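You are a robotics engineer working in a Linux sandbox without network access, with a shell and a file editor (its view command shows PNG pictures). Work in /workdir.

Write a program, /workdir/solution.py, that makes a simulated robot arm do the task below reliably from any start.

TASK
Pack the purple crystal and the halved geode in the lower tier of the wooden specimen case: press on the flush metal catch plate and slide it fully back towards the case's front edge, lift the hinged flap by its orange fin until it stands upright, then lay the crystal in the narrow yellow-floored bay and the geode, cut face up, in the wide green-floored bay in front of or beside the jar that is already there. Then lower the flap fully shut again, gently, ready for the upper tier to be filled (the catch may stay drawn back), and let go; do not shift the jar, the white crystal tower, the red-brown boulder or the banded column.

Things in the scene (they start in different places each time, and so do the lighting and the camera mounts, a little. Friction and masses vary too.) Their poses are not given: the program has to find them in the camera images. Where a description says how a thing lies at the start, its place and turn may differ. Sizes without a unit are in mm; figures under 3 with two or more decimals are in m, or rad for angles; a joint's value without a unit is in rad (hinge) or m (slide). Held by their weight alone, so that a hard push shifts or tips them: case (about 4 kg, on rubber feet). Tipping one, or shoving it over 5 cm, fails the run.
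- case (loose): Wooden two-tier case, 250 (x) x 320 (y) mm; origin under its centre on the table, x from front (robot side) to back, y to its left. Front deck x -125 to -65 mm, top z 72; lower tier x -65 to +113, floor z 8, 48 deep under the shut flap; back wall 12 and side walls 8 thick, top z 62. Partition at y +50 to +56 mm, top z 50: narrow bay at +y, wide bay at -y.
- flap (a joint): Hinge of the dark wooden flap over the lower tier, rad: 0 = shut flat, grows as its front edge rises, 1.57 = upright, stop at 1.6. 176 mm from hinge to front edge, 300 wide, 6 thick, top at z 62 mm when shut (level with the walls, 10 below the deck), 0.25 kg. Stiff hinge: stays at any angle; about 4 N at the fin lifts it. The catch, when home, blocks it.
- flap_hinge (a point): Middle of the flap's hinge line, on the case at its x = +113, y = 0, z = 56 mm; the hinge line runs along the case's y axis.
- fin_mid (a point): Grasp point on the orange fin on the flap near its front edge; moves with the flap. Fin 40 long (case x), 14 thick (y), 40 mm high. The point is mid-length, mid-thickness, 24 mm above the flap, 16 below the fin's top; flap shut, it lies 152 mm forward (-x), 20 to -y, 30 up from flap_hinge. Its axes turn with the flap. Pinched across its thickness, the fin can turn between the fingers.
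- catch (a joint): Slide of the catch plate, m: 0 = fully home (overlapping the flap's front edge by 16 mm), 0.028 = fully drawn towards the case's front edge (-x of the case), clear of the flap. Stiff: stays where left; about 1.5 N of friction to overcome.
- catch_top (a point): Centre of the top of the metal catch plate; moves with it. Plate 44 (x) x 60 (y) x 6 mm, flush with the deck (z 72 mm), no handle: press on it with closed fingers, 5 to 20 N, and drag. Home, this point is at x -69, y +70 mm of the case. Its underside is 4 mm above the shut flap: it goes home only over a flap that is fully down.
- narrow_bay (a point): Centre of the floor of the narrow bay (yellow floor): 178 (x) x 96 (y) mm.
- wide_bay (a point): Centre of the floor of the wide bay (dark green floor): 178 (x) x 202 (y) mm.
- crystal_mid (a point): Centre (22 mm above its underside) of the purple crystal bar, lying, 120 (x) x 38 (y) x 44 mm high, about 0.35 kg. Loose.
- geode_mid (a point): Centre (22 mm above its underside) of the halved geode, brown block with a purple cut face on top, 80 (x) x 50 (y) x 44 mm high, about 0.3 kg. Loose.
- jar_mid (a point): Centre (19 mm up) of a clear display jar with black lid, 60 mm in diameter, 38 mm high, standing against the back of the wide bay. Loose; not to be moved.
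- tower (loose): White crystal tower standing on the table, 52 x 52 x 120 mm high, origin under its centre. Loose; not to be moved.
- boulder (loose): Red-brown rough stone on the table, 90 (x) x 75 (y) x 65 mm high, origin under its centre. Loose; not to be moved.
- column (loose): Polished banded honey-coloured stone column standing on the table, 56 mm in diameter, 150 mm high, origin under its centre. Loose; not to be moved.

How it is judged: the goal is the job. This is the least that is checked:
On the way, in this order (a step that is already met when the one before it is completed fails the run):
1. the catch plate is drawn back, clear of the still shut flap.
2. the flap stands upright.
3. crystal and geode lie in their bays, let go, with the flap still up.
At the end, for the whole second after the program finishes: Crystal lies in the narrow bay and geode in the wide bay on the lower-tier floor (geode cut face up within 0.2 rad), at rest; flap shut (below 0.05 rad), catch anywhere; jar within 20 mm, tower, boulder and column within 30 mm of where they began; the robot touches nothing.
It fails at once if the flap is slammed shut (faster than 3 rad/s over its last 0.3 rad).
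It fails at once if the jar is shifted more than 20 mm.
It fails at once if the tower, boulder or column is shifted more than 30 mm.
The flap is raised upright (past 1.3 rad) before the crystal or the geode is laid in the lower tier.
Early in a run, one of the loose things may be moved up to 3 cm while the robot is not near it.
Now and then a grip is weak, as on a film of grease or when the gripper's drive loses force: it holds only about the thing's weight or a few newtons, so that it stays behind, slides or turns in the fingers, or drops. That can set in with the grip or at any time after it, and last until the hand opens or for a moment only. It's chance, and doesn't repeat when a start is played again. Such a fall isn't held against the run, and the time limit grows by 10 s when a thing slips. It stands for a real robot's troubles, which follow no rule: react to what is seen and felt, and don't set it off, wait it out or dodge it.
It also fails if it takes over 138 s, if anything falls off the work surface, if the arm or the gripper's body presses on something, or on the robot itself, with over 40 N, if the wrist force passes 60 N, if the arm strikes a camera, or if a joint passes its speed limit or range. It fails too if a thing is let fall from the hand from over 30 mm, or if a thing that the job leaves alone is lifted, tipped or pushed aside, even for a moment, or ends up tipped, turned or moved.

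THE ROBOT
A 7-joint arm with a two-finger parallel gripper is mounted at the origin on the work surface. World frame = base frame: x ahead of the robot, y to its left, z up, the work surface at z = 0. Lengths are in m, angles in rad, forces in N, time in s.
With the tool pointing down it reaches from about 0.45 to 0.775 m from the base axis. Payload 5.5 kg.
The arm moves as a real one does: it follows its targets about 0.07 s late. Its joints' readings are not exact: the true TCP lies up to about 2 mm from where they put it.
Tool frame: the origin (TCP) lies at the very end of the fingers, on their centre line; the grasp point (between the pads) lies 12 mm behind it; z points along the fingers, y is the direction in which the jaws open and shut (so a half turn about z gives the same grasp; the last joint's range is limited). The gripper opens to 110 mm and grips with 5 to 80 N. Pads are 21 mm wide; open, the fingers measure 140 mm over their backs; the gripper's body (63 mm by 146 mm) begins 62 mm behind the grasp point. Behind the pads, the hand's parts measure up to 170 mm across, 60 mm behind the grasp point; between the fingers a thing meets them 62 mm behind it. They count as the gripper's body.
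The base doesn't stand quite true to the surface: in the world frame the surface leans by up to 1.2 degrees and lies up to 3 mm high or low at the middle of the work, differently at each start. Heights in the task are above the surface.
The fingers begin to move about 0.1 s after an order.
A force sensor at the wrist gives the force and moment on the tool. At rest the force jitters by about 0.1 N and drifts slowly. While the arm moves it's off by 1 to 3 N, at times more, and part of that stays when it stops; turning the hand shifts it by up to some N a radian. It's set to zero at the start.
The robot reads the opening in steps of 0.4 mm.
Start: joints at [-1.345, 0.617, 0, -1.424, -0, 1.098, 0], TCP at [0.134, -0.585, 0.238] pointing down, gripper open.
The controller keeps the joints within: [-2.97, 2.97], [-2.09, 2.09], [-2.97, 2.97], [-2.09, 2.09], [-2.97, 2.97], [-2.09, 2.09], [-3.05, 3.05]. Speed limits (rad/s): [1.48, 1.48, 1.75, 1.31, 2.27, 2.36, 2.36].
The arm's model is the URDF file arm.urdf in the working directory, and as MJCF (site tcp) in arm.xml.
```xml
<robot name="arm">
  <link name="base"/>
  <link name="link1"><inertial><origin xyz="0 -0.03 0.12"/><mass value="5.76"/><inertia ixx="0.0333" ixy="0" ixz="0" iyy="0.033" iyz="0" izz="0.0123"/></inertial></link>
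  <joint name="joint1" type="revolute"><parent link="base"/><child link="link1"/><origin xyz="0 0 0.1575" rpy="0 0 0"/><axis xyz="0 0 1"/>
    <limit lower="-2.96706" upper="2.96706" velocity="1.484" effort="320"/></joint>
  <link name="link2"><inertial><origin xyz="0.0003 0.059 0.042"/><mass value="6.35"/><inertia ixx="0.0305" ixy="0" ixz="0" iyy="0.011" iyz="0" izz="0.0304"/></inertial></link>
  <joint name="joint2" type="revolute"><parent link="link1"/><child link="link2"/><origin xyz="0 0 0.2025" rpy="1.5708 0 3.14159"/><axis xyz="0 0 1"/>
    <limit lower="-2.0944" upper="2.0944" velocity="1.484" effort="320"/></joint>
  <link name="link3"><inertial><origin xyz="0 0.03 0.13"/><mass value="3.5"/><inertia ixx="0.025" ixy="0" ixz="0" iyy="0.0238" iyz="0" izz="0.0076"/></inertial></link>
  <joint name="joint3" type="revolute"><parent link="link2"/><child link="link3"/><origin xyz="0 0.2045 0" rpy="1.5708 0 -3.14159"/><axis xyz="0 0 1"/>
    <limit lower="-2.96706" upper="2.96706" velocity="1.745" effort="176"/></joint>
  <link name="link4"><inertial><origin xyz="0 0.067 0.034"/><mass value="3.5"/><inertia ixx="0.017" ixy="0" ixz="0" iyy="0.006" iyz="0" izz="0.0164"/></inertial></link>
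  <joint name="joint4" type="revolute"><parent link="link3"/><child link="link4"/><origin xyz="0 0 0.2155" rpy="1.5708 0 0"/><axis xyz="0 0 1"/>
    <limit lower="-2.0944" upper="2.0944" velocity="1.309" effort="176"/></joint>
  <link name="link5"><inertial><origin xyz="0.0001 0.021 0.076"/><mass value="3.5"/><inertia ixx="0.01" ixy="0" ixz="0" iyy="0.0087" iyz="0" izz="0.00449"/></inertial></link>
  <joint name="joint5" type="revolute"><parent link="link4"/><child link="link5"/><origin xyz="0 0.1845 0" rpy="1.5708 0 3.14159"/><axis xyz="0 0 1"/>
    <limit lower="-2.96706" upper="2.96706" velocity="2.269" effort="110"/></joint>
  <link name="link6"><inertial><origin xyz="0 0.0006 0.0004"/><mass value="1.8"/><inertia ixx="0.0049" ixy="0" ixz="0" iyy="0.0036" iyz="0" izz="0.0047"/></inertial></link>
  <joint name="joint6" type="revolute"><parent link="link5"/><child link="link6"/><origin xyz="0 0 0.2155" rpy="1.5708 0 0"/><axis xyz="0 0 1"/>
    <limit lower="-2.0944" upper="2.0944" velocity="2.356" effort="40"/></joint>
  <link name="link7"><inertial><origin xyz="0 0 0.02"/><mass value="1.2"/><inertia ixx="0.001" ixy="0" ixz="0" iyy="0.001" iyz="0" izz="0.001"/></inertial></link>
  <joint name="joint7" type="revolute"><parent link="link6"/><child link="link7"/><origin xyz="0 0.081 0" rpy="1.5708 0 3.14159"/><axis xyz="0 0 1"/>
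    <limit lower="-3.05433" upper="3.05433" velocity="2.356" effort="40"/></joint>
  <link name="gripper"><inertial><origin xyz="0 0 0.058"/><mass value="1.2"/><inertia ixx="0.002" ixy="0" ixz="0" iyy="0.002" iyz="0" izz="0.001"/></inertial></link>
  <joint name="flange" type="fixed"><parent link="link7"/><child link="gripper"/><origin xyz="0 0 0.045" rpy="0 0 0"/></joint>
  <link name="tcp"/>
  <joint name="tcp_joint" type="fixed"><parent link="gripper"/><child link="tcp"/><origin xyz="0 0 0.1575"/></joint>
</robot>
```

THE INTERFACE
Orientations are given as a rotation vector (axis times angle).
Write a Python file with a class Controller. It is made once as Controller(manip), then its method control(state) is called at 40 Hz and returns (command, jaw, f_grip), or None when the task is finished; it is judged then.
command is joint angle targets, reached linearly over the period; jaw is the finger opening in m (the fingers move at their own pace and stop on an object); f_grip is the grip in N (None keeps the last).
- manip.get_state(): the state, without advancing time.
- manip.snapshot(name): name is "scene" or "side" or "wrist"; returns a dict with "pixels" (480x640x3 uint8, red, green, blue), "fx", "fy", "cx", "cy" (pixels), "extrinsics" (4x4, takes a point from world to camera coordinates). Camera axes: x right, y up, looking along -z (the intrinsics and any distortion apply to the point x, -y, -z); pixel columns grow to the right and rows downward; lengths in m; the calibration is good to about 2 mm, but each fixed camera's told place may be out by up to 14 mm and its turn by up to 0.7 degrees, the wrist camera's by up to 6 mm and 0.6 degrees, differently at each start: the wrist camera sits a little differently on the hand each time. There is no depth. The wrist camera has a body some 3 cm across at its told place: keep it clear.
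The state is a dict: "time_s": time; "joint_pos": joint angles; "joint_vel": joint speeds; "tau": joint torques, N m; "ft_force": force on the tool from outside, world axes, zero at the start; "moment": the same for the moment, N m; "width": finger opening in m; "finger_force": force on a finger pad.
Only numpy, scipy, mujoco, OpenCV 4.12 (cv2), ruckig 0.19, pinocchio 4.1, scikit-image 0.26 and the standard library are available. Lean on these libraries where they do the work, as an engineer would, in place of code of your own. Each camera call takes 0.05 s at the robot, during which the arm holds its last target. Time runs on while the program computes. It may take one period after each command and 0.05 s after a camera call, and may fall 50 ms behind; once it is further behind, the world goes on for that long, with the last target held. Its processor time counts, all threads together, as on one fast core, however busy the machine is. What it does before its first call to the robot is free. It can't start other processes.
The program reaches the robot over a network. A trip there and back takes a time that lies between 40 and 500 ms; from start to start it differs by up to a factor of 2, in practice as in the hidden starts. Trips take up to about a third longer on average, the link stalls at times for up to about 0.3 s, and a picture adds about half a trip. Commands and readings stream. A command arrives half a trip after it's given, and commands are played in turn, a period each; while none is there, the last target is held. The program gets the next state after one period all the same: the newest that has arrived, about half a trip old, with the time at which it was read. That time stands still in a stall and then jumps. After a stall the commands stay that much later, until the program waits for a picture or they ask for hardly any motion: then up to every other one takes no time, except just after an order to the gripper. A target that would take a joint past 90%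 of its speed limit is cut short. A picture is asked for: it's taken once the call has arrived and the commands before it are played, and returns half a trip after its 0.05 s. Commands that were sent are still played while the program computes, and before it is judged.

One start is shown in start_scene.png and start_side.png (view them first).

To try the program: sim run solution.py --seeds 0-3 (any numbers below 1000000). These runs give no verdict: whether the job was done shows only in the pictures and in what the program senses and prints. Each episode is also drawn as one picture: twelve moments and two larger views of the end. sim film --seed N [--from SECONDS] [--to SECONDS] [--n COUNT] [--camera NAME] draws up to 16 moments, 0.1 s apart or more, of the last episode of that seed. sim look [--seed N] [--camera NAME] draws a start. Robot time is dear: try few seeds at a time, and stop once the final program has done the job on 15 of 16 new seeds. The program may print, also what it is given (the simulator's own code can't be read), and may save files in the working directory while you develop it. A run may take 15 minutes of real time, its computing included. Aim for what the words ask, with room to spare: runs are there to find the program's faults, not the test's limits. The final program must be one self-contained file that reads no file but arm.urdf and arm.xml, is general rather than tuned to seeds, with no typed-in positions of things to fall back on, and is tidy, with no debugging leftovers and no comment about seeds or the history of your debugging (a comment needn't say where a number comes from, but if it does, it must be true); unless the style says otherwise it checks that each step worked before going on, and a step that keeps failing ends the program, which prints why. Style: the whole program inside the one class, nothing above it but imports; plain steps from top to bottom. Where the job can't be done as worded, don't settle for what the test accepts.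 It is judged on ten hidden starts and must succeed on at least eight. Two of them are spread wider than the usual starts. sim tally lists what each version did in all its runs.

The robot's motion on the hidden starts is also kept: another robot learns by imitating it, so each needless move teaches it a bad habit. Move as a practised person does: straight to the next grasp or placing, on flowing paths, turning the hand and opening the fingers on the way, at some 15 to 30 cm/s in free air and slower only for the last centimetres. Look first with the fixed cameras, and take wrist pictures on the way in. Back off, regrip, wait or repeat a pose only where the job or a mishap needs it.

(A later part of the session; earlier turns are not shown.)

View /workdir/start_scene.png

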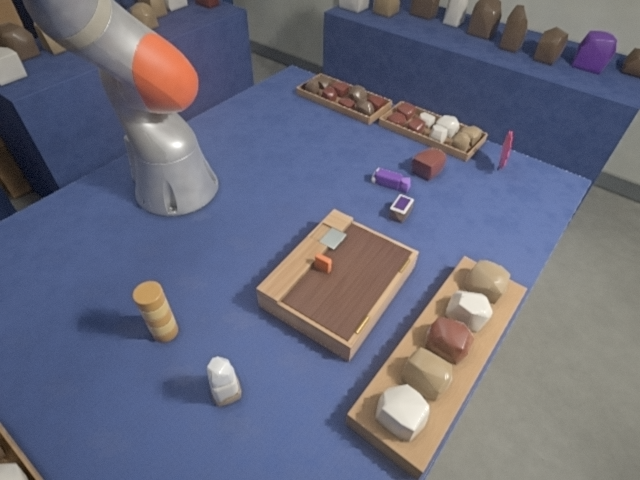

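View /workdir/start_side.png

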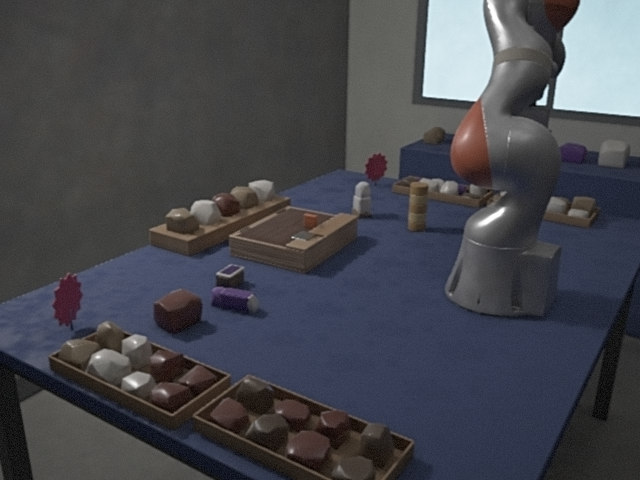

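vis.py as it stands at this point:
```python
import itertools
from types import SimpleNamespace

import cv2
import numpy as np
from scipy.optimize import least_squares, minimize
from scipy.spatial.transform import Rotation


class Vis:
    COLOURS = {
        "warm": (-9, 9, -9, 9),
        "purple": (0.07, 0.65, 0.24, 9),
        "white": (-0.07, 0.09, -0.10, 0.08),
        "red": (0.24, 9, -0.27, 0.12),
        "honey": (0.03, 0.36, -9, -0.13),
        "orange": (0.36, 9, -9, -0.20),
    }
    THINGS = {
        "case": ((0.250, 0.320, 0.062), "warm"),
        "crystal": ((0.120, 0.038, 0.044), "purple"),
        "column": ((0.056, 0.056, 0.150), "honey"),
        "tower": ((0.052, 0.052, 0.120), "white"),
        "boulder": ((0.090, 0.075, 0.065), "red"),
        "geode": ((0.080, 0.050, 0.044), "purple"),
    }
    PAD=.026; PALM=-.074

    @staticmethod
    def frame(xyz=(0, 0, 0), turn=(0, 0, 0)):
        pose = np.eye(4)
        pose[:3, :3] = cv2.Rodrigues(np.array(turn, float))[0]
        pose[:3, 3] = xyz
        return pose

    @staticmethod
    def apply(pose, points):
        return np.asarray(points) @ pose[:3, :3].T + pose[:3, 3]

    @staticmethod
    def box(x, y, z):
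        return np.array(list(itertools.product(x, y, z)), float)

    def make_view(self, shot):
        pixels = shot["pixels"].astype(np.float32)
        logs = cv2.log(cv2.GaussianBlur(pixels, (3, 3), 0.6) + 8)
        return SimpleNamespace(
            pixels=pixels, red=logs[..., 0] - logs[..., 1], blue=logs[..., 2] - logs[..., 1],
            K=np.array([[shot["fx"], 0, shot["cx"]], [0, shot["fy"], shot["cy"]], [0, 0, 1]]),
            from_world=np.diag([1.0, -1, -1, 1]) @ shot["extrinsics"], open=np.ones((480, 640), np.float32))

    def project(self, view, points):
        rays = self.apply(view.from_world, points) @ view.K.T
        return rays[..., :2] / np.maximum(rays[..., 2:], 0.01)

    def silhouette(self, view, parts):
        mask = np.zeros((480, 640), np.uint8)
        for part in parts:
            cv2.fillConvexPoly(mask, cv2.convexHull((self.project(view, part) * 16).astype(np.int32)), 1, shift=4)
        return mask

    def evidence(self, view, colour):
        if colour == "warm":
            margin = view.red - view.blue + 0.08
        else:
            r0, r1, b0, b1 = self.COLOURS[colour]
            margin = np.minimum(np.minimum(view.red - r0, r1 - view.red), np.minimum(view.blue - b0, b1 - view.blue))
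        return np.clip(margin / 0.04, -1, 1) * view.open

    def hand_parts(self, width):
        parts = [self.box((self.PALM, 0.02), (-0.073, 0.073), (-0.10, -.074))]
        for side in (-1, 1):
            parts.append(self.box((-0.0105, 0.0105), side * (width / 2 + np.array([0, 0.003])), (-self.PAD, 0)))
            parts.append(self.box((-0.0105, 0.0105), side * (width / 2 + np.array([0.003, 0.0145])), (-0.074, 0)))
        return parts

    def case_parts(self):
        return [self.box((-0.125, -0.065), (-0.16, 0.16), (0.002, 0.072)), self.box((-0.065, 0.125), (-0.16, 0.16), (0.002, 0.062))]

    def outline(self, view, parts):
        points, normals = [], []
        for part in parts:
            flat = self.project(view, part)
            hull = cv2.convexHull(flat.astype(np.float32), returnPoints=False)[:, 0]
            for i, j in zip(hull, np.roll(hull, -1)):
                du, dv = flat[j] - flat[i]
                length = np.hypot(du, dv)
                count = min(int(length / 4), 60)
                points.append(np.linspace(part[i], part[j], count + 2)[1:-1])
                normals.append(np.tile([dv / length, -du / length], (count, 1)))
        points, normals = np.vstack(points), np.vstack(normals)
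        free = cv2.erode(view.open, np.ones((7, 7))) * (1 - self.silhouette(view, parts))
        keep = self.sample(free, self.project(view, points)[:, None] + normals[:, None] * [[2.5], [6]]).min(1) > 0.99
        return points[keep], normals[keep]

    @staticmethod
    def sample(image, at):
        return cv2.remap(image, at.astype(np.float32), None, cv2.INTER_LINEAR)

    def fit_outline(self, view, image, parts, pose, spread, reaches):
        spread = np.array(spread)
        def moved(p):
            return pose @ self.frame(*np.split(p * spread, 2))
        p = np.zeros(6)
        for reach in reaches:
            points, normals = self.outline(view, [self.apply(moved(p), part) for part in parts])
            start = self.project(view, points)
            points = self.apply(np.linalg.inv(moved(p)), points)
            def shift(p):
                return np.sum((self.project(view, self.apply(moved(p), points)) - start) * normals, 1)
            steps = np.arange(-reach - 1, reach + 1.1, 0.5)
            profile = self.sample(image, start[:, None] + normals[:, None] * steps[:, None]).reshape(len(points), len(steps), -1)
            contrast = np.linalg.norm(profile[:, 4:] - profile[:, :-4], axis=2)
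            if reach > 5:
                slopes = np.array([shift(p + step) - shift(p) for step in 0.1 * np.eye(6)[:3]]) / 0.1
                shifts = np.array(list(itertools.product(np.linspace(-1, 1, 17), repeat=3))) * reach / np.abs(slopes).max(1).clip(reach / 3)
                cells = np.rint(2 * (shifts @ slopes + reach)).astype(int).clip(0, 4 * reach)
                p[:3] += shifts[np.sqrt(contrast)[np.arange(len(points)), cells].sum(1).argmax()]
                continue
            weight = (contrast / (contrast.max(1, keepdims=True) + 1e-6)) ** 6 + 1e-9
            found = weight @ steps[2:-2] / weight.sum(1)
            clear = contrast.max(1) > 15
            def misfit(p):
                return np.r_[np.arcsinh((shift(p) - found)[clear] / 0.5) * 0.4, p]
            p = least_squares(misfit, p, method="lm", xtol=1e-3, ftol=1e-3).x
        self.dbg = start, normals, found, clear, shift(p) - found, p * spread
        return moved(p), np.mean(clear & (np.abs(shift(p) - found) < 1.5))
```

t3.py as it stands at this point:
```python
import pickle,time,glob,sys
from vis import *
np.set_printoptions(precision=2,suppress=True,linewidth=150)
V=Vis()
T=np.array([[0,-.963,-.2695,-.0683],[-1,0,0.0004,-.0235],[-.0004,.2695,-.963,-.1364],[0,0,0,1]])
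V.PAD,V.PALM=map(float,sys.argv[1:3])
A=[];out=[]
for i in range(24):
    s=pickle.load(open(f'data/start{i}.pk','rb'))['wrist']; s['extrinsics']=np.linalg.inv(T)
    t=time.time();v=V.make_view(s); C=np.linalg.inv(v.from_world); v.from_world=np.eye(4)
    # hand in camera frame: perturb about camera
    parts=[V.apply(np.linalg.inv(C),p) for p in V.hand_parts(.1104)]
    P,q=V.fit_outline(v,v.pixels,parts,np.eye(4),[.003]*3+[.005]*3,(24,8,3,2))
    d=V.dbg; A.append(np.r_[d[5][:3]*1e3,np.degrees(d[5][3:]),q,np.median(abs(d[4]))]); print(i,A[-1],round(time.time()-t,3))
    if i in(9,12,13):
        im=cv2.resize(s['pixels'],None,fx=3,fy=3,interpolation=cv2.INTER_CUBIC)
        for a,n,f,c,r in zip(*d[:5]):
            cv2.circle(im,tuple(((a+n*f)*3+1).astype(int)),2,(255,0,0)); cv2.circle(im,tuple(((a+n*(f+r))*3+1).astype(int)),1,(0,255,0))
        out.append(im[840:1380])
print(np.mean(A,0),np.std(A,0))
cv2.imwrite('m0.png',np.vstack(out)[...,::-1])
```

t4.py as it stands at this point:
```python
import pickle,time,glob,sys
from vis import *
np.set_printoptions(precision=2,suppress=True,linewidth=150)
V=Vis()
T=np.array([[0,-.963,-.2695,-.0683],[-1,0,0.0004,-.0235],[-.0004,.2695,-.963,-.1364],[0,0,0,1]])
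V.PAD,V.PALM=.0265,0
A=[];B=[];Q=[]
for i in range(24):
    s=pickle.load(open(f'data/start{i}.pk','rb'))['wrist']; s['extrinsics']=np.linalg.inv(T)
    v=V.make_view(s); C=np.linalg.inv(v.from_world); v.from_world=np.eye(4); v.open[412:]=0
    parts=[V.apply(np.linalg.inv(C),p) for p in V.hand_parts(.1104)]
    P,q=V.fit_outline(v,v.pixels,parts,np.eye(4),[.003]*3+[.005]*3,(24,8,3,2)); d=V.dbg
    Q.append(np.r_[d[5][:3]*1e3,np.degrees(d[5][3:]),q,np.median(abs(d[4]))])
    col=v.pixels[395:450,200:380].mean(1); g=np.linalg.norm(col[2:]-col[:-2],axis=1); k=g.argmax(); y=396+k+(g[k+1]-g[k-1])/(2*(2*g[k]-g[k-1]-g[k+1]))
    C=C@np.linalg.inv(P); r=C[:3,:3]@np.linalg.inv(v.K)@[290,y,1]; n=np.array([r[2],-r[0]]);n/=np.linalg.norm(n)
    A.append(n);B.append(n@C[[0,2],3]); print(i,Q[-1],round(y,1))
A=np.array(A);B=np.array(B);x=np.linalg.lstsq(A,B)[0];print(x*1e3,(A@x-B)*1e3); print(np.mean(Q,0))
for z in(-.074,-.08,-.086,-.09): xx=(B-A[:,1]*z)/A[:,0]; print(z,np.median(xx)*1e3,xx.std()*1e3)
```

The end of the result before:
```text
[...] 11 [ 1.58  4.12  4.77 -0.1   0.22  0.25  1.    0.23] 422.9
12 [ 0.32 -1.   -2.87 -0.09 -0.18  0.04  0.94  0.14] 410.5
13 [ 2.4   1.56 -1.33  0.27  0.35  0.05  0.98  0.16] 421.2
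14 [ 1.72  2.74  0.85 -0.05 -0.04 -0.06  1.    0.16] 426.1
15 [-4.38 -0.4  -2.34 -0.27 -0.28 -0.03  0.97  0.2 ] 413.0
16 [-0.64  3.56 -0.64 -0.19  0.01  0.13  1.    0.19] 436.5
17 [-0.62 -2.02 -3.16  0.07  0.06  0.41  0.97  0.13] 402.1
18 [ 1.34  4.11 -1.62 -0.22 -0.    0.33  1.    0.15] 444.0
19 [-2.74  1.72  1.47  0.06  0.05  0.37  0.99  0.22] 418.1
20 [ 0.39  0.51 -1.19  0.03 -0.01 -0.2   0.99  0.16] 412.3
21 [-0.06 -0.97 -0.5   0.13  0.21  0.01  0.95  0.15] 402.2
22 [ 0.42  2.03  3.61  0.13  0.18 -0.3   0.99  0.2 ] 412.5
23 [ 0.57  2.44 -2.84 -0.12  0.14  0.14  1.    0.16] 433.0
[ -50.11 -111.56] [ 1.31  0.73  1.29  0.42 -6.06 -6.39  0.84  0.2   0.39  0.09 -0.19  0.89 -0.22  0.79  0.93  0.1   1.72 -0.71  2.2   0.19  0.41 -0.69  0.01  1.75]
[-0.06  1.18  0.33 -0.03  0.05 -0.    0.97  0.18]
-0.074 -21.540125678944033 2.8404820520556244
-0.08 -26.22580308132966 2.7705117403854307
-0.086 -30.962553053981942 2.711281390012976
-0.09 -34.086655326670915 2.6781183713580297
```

```bash
cd /workdir; python3 - <<'E'
s=open('vis.py').read()
i=s.index('    def fit_outline')
s=s[:i]+'''    def fit_outline(self, view, image, parts, pose, spread, scan=False):
        spread = np.array(spread)
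        def moved(p):
            return pose @ self.frame(*np.split(p * spread, 2))
        p = np.zeros(6)
        if scan:
            points = self.outline(view, [self.apply(pose, part) for part in parts])[0][::2]
            slope = np.hypot(cv2.Sobel(image, -1, 1, 0), cv2.Sobel(image, -1, 0, 1)).sum(2)
            slope = cv2.GaussianBlur(np.sqrt(slope), (0, 0), 1.2)
            shifts = np.array(list(itertools.product(np.linspace(-2.4, 2.4, 17), repeat=3)))
            trials = self.project(view, points + (shifts * spread[:3] @ pose[:3, :3].T)[:, None])
            p[:3] = shifts[self.sample(slope, trials).sum(1).argmax()]
        for reach in (3, 2) if scan else (12, 5, 2):
            points, normals = self.outline(view, [self.apply(moved(p), part) for part in parts])
            start = self.project(view, points)
            points = self.apply(np.linalg.inv(moved(p)), points)
            def shift(p):
                return np.sum((self.project(view, self.apply(moved(p), points)) - start) * normals, 1)
            steps = np.arange(-reach - 1, reach + 1.1, 0.5)
            profile = self.sample(image, start[:, None] + normals[:, None] * steps[:, None]).reshape(len(points), len(steps), -1)
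            contrast = np.linalg.norm(profile[:, 4:] - profile[:, :-4], axis=2)
            weight = (contrast / (contrast.max(1, keepdims=True) + 1e-6)) ** 6 + 1e-9
            found = weight @ steps[2:-2] / weight.sum(1)
            clear = contrast.max(1) > 15
            def misfit(p):
                return np.r_[np.arcsinh((shift(p) - found)[clear] / 0.5) * 0.4, p]
            p = least_squares(misfit, p, method="lm", xtol=1e-3, ftol=1e-3).x
        self.dbg = start, normals, found, clear, shift(p) - found, p * spread
        return moved(p), np.mean(clear & (np.abs(shift(p) - found) < 1.5))
'''
open('vis.py','w').write(s)
E
sed -i 's/(24,8,3,2)/True/' t3.py t4.py; time python3 t4.py
```

```text
0 [ 2.19  3.2   0.45 -0.19 -0.12 -0.41  0.99  0.13] 431.2
1 [-3.73  2.3   1.02 -0.12 -0.07 -0.18  0.98  0.15] 422.2
2 [0.71 4.26 3.2  0.03 0.24 0.3  0.98 0.16] 427.1
3 [ 0.54  0.45 -1.57 -0.02 -0.03 -0.13  0.99  0.26] 414.2
4 [ 0.15 -2.22  5.46 -0.02 -0.01 -0.32  0.87  0.27] 435.3
5 [ 1.52 -4.27  2.5   0.17  0.12  0.23  0.8   0.19] 427.5
6 [ 2.13  0.96 -2.73 -0.21 -0.07 -0.2   1.    0.15] 425.2
7 [-1.58  0.62  0.05 -0.06  0.06 -0.29  0.99  0.26] 410.8
8 [-1.85  1.51  0.48 -0.11  0.09  0.27  0.99  0.14] 419.1
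9 [ 1.8   0.87 -0.2   0.16  0.3  -0.13  1.    0.21] 416.1
10 [-3.57  2.34  5.05 -0.11 -0.08 -0.34  0.99  0.17] 413.6
11 [ 1.58  4.12  4.77 -0.1   0.22  0.25  1.    0.23] 422.9
12 [ 0.33 -1.   -2.87 -0.09 -0.19  0.04  0.93  0.13] 410.5
13 [ 2.42  1.54 -1.33  0.26  0.35  0.05  0.98  0.15] 421.2
14 [ 1.72  2.74  0.85 -0.05 -0.04 -0.06  1.    0.15] 426.1
15 [-4.37 -0.41 -2.34 -0.27 -0.28 -0.03  0.97  0.2 ] 413.0
16 [-0.64  3.56 -0.64 -0.19  0.01  0.13  1.    0.19] 436.5
17 [-0.58 -1.96 -3.15  0.1   0.05  0.4   0.98  0.14] 402.1
18 [ 1.34  4.11 -1.62 -0.21 -0.    0.33  1.    0.15] 444.0
19 [-2.74  1.74  1.46  0.06  0.05  0.37  1.    0.23] 418.1
20 [ 0.39  0.5  -1.19  0.03 -0.01 -0.2   0.99  0.16] 412.3
21 [-0.06 -0.97 -0.51  0.13  0.21  0.02  0.95  0.15] 402.2
22 [ 0.43  2.03  3.61  0.13  0.18 -0.3   0.99  0.21] 412.5
23 [ 0.57  2.45 -2.84 -0.12  0.14  0.14  1.    0.15] 433.0
[ -50.32 -111.83] [ 1.31  0.72  1.29  0.41 -6.03 -6.38  0.84  0.19  0.39  0.09 -0.2   0.89 -0.23  0.78  0.93  0.08  1.73 -0.69  2.21  0.2   0.4  -0.7   0.    1.76]
[-0.05  1.19  0.33 -0.03  0.05 -0.    0.97  0.18]
-0.074 -21.537850608614473 2.838223506980622
-0.08 -26.240182848406455 2.767784457734813
-0.086 -30.95797488336475 2.7080488134638485
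-0.09 -34.07803517542975 2.6745308628761197

real	0m2.781s
user	0m2.756s
sys	0m0.727s
```

```bash
cd /workdir; sed -i 's/if i in(9,12,13)/if i in(4,5,18)/' t3.py; python3 t3.py .0265 -.0215 | tail -1
```

View /workdir/m0.png

```text
[-0.    0.98  0.39 -0.12  0.03  0.01  0.96  0.2 ] [1.91 2.49 2.61 0.23 0.17 0.24 0.05 0.04]
```

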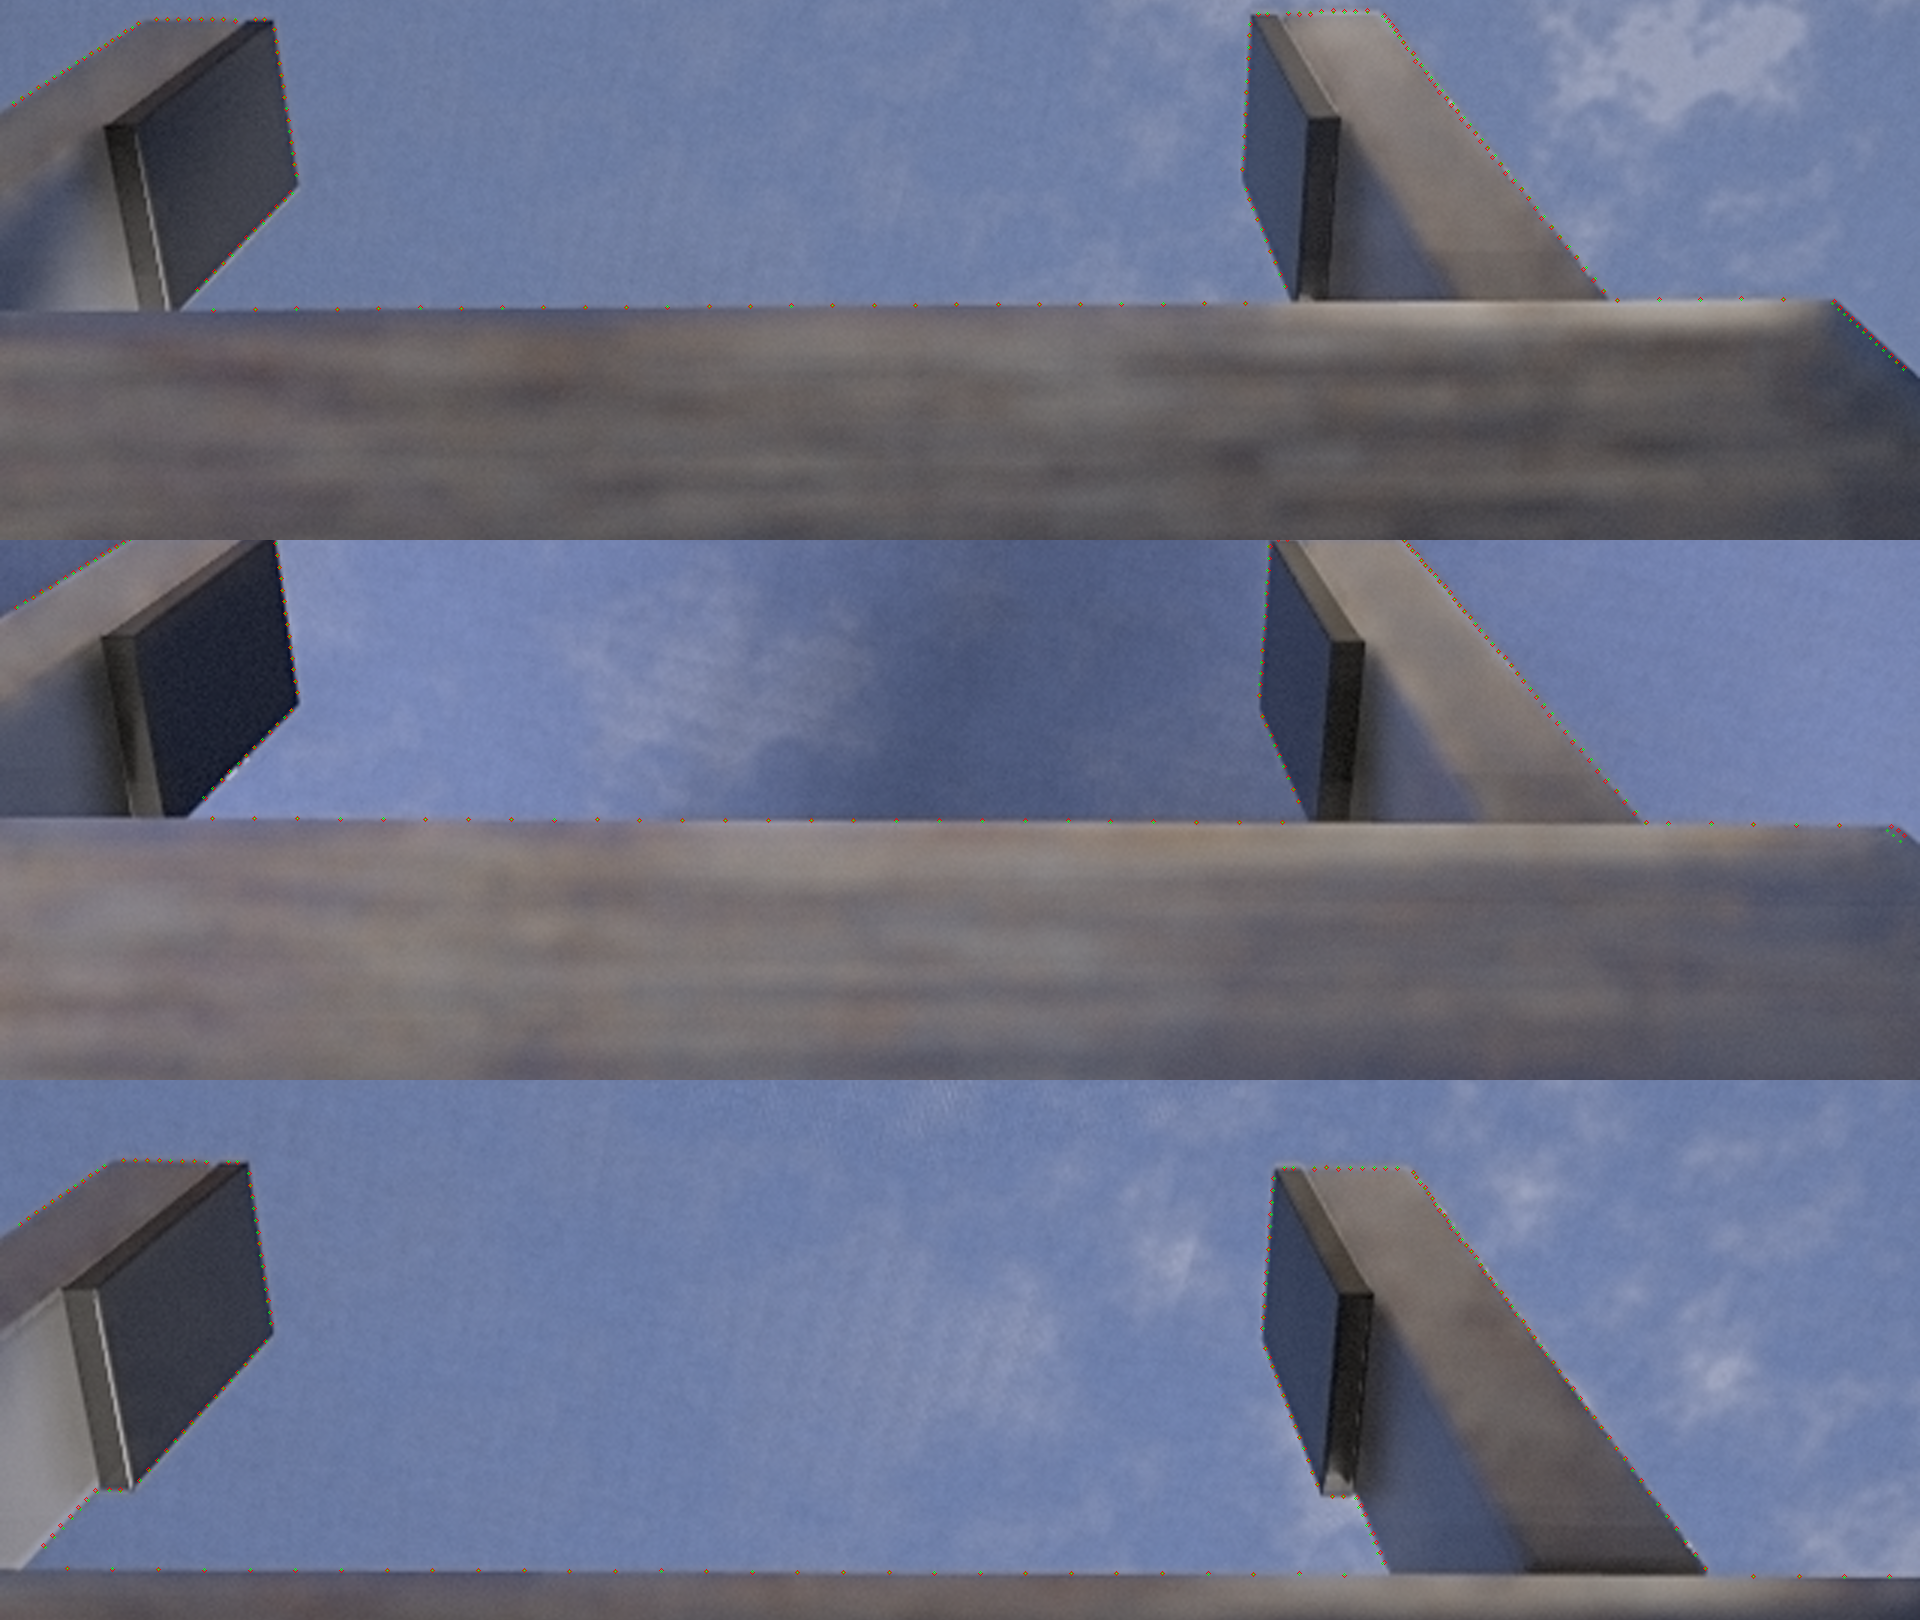

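```bash
cd /workdir; sed -i 's/395:450/365:450/; s/396+k/366+k/; s/v.open\[412:\]=0/v.open[385:]=0/' t4.py; python3 t4.py | tail -6; for p in -.0215 -.022 -.0225; do python3 t3.py .0265 $p | tail -1; done
cat >> vis.py <<'E'

    def search(self, views, name, centre, radius, yaws, floor=0.0, cell=0.005, slack=1):
        (length, breadth, height), colour = self.THINGS[name]
        rim = int(max(length, breadth) / cell * 0.75)
        reach = (np.array(radius) / cell).astype(int)
        corner = centre - (reach + rim) * cell
        heights = {"geode": [1.0], "case": [0.1, 0.95]}.get(name, [0.2, 0.4, 0.6, 0.8])
        shrink = {"geode": 0.8, "case": 1.0}.get(name, 0.85)
        plans = []
        for view in views:
            seen, plan = self.evidence(view, colour), 0
            for h in heights:
                plane = np.array([[cell, 0, corner[0]], [0, cell, corner[1]], [0, 0, floor + h * height], [0, 0, 1]])
                plan += cv2.warpPerspective(seen, view.K @ view.from_world[:3] @ plane, 2 * (reach + rim) + 1, flags=cv2.INTER_LINEAR | cv2.WARP_INVERSE_MAP) / len(heights)
            plans.append(plan)
        y, x = np.mgrid[-rim:rim + 1, -rim:rim + 1] * cell
        best = -np.inf, None
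        for yaw in yaws:
            along, across = x * np.cos(yaw) + y * np.sin(yaw), y * np.cos(yaw) - x * np.sin(yaw)
            stamp = np.clip(np.minimum(length * shrink / 2 - abs(along), breadth * shrink / 2 - abs(across)) / cell + 0.5, 0, 1)
            scores = [cv2.filter2D(plan, -1, stamp / stamp.sum())[rim:-rim, rim:-rim] for plan in plans]
            score = scores[0] + sum(cv2.dilate(other, np.ones((7, 7))) for other in scores[1:])
            _, top, _, at = cv2.minMaxLoc(score / len(views))
            if top > best[0]:
                best = top, self.frame([*(centre + (at - reach) * cell), floor], (0, 0, yaw))
        return best[::-1]
E
cat > t5.py <<'E'
import pickle,time,glob,sys
from vis import *
np.set_printoptions(precision=3,suppress=True,linewidth=150)
V=Vis(); out=[];out2=[];ALL=[]
def draw(im,v,pts,c=(0,255,0)):
    cv2.polylines(im,[cv2.convexHull(V.project(v,pts).astype('i4'))],True,c)
for i in range(24):
    L=pickle.load(open(f'data/start{i}.pk','rb')); t=time.process_time()
    vs=[V.make_view(L[n]) for n in('scene','side')]; ims=[L[n]['pixels'].copy() for n in('scene','side')]; s='';R={}
    for n,(sz,c) in V.THINGS.items():
        yaws={'case':np.arange(-.6,.61,.05),'column':[0],'tower':[0]}.get(n,np.arange(12)*np.pi/12)
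        P,q=V.search(vs,n,np.array([.48,0]),(.31,.6),yaws)
        pts=V.apply(P,V.box((-sz[0]/2,sz[0]/2),(-sz[1]/2,sz[1]/2),(0,sz[2]+.01*(n=='case'))))
        for v,im in zip(vs,ims):
            draw(im,v,pts)
            if n in('case','crystal'): v.open*=1-cv2.dilate(V.silhouette(v,[pts]),np.ones((5,5)))
        s+=f' {n[:4]} {P[0,3]:.2f} {P[1,3]:5.2f} r{np.hypot(*P[:2,3]):.2f} {np.arctan2(P[1,0],P[0,0]):5.2f} q{q:.2f} |'; R[n]=P
    print(f'{i:2}',s,round(time.process_time()-t,2)); out.append(ims[0][110:450,130:500]); out2.append(ims[1][150:390,90:460]); ALL.append(R)
pickle.dump(ALL,open('data/lay.pk','wb'))
def mont(ims,n): return np.vstack([np.hstack(ims[i:i+n]) for i in range(0,len(ims),n)])[...,::-1]
cv2.imwrite('m0.png',mont(out,6));cv2.imwrite('m1.png',mont(out2,6))
E
python3 t5.py
```

View /workdir/m0.png

```text
[-25.86 -79.42] [ 0.07  0.04  0.01  0.33  0.06 -0.09  0.04  0.37 -0.1  -0.41 -0.13  0.15 -0.11 -0.23 -0.14  0.28 -0.01 -0.06 -0.02 -0.42  0.36 -0.02 -0.2   0.23]
[-0.01  1.24  0.34 -0.02  0.03 -0.    0.99  0.17]
-0.074 -21.64242146969536 0.3577319197995712
-0.08 -26.32217712883607 0.2643035367806125
-0.086 -30.998285094351314 0.3943051057033518
-0.09 -34.15088738024802 0.5407493984191679
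[-0.    0.98  0.39 -0.12  0.03  0.01  0.96  0.2 ] [1.91 2.49 2.61 0.23 0.17 0.24 0.05 0.04]
[ 0.21  1.61  0.17  0.13 -0.03  0.02  0.95  0.22] [1.91 2.49 2.58 0.21 0.18 0.24 0.04 0.06]
[ 0.25  2.02  0.01  0.29 -0.04  0.03  0.93  0.26] [1.9  2.39 2.54 0.2  0.2  0.23 0.06 0.08]
 0  case 0.56  0.11 r0.58 -0.15 q1.00 | crys 0.49 -0.23 r0.54  1.05 q0.65 | colu 0.55 -0.33 r0.64  0.00 q0.71 | towe 0.52  0.49 r0.72  0.00 q0.90 | boul 0.60  0.26 r0.66  0.79 q0.01 | geod 0.46 -0.03 r0.46  1.31 q0.01 | 1.92
 1  case 0.54 -0.02 r0.54  0.15 q0.99 | crys 0.40  0.21 r0.45  0.52 q0.81 | colu 0.38 -0.27 r0.47  0.00 q0.82 | towe 0.57  0.29 r0.65  0.00 q0.88 | boul 0.62 -0.32 r0.70  1.05 q0.49 | geod 0.66 -0.60 r0.89  2.62 q0.14 | 1.91
 2  case 0.54 -0.07 r0.54 -0.15 q1.00 | crys 0.59  0.41 r0.72  1.31 q0.88 | colu 0.54 -0.32 r0.63  0.00 q0.70 | towe 0.39  0.32 r0.50  0.00 q0.77 | boul 0.39 -0.31 r0.50  2.09 q0.81 | geod 0.60  0.40 r0.73  1.05 q0.05 | 1.97
 3  case 0.54 -0.05 r0.55  0.05 q1.00 | crys 0.46  0.25 r0.52  2.09 q0.84 | colu 0.54  0.49 r0.73  0.00 q0.76 | towe 0.39 -0.35 r0.52  0.00 q0.91 | boul 0.59  0.34 r0.68  2.36 q0.60 | geod 0.62 -0.11 r0.63  0.79 q0.00 | 2.05
 4  case 0.51 -0.02 r0.51 -0.10 q1.00 | crys 0.48  0.42 r0.63  1.31 q0.93 | colu 0.34  0.40 r0.52  0.00 q0.68 | towe 0.42 -0.32 r0.53  0.00 q0.90 | boul 0.57 -0.30 r0.65  2.09 q0.41 | geod 0.62  0.01 r0.63  2.09 q0.00 | 1.99
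 5  case 0.54  0.10 r0.55 -0.05 q1.00 | crys 0.36 -0.40 r0.54  0.26 q0.74 | colu 0.48  0.48 r0.68  0.00 q0.79 | towe 0.62 -0.39 r0.73  0.00 q0.81 | boul 0.61  0.29 r0.68  1.83 q0.07 | geod 0.64 -0.59 r0.87  1.31 q0.25 | 1.88
 6  case 0.57 -0.04 r0.58 -0.05 q1.00 | crys 0.42  0.22 r0.48  0.00 q0.79 | colu 0.37 -0.29 r0.47  0.00 q0.71 | towe 0.56 -0.39 r0.68  0.00 q0.90 | boul 0.48  0.43 r0.65  2.09 q0.75 | geod 0.61 -0.10 r0.62  0.00 q0.00 | 1.96
 7  case 0.55  0.13 r0.57 -0.10 q1.00 | crys 0.40  0.44 r0.59  1.83 q0.83 | colu 0.36 -0.29 r0.47  0.00 q0.65 | towe 0.57 -0.38 r0.69  0.00 q0.91 | boul 0.28  0.24 r0.37  2.09 q0.42 | geod 0.61  0.10 r0.62  0.79 q0.00 | 1.88
 8  case 0.54 -0.09 r0.54  0.10 q1.00 | crys 0.54  0.39 r0.66  2.09 q0.66 | colu 0.50  0.48 r0.70  0.00 q0.52 | towe 0.39 -0.36 r0.53  0.00 q0.39 | boul 0.62 -0.34 r0.71  2.62 q0.50 | geod 0.53  0.39 r0.65  2.09 q0.17 | 1.96
 9  case 0.54  0.12 r0.55  0.15 q0.96 | crys 0.46 -0.30 r0.55  2.62 q0.37 | colu 0.47  0.54 r0.72  0.00 q0.83 | towe 0.57 -0.36 r0.68  0.00 q0.59 | boul 0.58  0.35 r0.68  2.09 q0.14 | geod 0.63  0.20 r0.66  0.00 q0.00 | 1.93
10  case 0.55  0.02 r0.55 -0.10 q0.99 | crys 0.44  0.47 r0.64  1.57 q0.92 | colu 0.56  0.38 r0.68  0.00 q0.70 | towe 0.44 -0.30 r0.54  0.00 q0.81 | boul 0.48  0.60 r0.77  2.09 q0.66 | geod 0.65 -0.56 r0.86  2.36 q0.17 | 1.88
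11  case 0.47  0.06 r0.48 -0.15 q0.99 | crys 0.51  0.42 r0.65  1.83 q0.86 | colu 0.29  0.20 r0.36  0.00 q0.34 | towe 0.26 -0.32 r0.41  0.00 q0.27 | boul 0.59 -0.34 r0.69  2.88 q0.31 | geod 0.51  0.45 r0.67  1.83 q0.18 | 1.88
12  case 0.47  0.05 r0.48 -0.10 q1.00 | crys 0.50 -0.34 r0.60  2.88 q0.83 | colu 0.39 -0.36 r0.53  0.00 q0.62 | towe 0.39  0.35 r0.52  0.00 q0.61 | boul 0.47  0.48 r0.67  2.36 q0.65 | geod 0.54  0.06 r0.55  0.79 q0.00 | 1.87
13  case 0.50  0.04 r0.50 -0.10 q1.00 | crys 0.38 -0.27 r0.47  0.79 q0.96 | colu 0.53 -0.37 r0.64  0.00 q0.81 | towe 0.40  0.35 r0.53  0.00 q0.77 | boul 0.43  0.53 r0.69  2.09 q0.67 | geod 0.53  0.18 r0.56  0.00 q0.00 | 2.02
14  case 0.59  0.04 r0.60  0.15 q0.99 | crys 0.46  0.38 r0.60  0.52 q0.87 | colu 0.55 -0.32 r0.64  0.00 q0.70 | towe 0.37 -0.34 r0.50  0.00 q0.90 | boul 0.52  0.51 r0.72  2.36 q0.45 | geod 0.62  0.12 r0.64  0.52 q0.00 | 2.05
15  case 0.57 -0.01 r0.57 -0.15 q0.99 | crys 0.39  0.33 r0.51  0.26 q0.83 | colu 0.61  0.33 r0.70  0.00 q0.70 | towe 0.39 -0.32 r0.51  0.00 q0.78 | boul 0.58 -0.35 r0.68  1.31 q0.45 | geod 0.65 -0.60 r0.88  2.09 q0.20 | 1.88
16  case 0.58 -0.10 r0.59 -0.05 q0.97 | crys 0.53  0.34 r0.63  2.88 q0.92 | colu 0.35 -0.30 r0.46  0.00 q0.56 | towe 0.41  0.35 r0.54  0.00 q0.50 | boul 0.74  0.27 r0.79  2.62 q0.69 | geod 0.64 -0.34 r0.72  0.00 q0.03 | 1.96
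17  case 0.60 -0.01 r0.60 -0.05 q1.00 | crys 0.53 -0.30 r0.61  0.00 q0.78 | colu 0.47  0.48 r0.67  0.00 q0.78 | towe 0.17 -0.60 r0.62  0.00 q0.20 | boul 0.35 -0.32 r0.48  2.62 q0.86 | geod 0.51 -0.02 r0.51  0.52 q0.00 | 1.87
18  case 0.53  0.09 r0.54 -0.15 q1.00 | crys 0.47 -0.18 r0.51  0.79 q0.57 | colu 0.59  0.42 r0.72  0.00 q0.83 | towe 0.42  0.35 r0.55  0.00 q0.62 | boul 0.50  0.49 r0.70  1.83 q0.86 | geod 0.66 -0.60 r0.89  2.09 q0.28 | 1.86
19  case 0.49  0.04 r0.49 -0.10 q0.96 | crys 0.52  0.35 r0.63  2.36 q0.69 | colu 0.59 -0.33 r0.68  0.00 q0.45 | towe 0.38  0.30 r0.49  0.00 q0.59 | boul 0.42 -0.34 r0.54  2.62 q0.44 | geod 0.53  0.35 r0.63  2.36 q0.19 | 1.87
20  case 0.59 -0.10 r0.60  0.00 q1.00 | crys 0.32 -0.29 r0.44  0.79 q0.84 | colu 0.59 -0.34 r0.69  0.00 q0.64 | towe 0.64  0.32 r0.71  0.00 q0.90 | boul 0.42  0.30 r0.52  2.09 q0.86 | geod 0.53 -0.25 r0.58  0.00 q0.00 | 1.9
21  case 0.58  0.08 r0.59 -0.10 q1.00 | crys 0.41  0.40 r0.58  2.62 q0.82 | colu 0.59 -0.32 r0.68  0.00 q0.81 | towe 0.50  0.46 r0.68  0.00 q0.81 | boul 0.41 -0.31 r0.51  1.83 q0.91 | geod 0.39  0.42 r0.57  2.62 q0.01 | 1.83
22  case 0.55  0.01 r0.56  0.05 q1.00 | crys 0.57 -0.30 r0.65  2.09 q0.63 | colu 0.38 -0.31 r0.49  0.00 q0.81 | towe 0.59  0.29 r0.66  0.00 q0.91 | boul 0.53  0.51 r0.73  0.26 q0.30 | geod 0.61  0.01 r0.62  0.79 q0.00 | 1.9
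23  case 0.52 -0.07 r0.52 -0.10 q1.00 | crys 0.49  0.47 r0.68  2.62 q0.65 | colu 0.35 -0.30 r0.47  0.00 q0.80 | towe 0.39  0.40 r0.55  0.00 q0.74 | boul 0.27  0.48 r0.54  1.57 q0.58 | geod 0.52 -0.01 r0.52  2.09 q0.00 | 1.99
```

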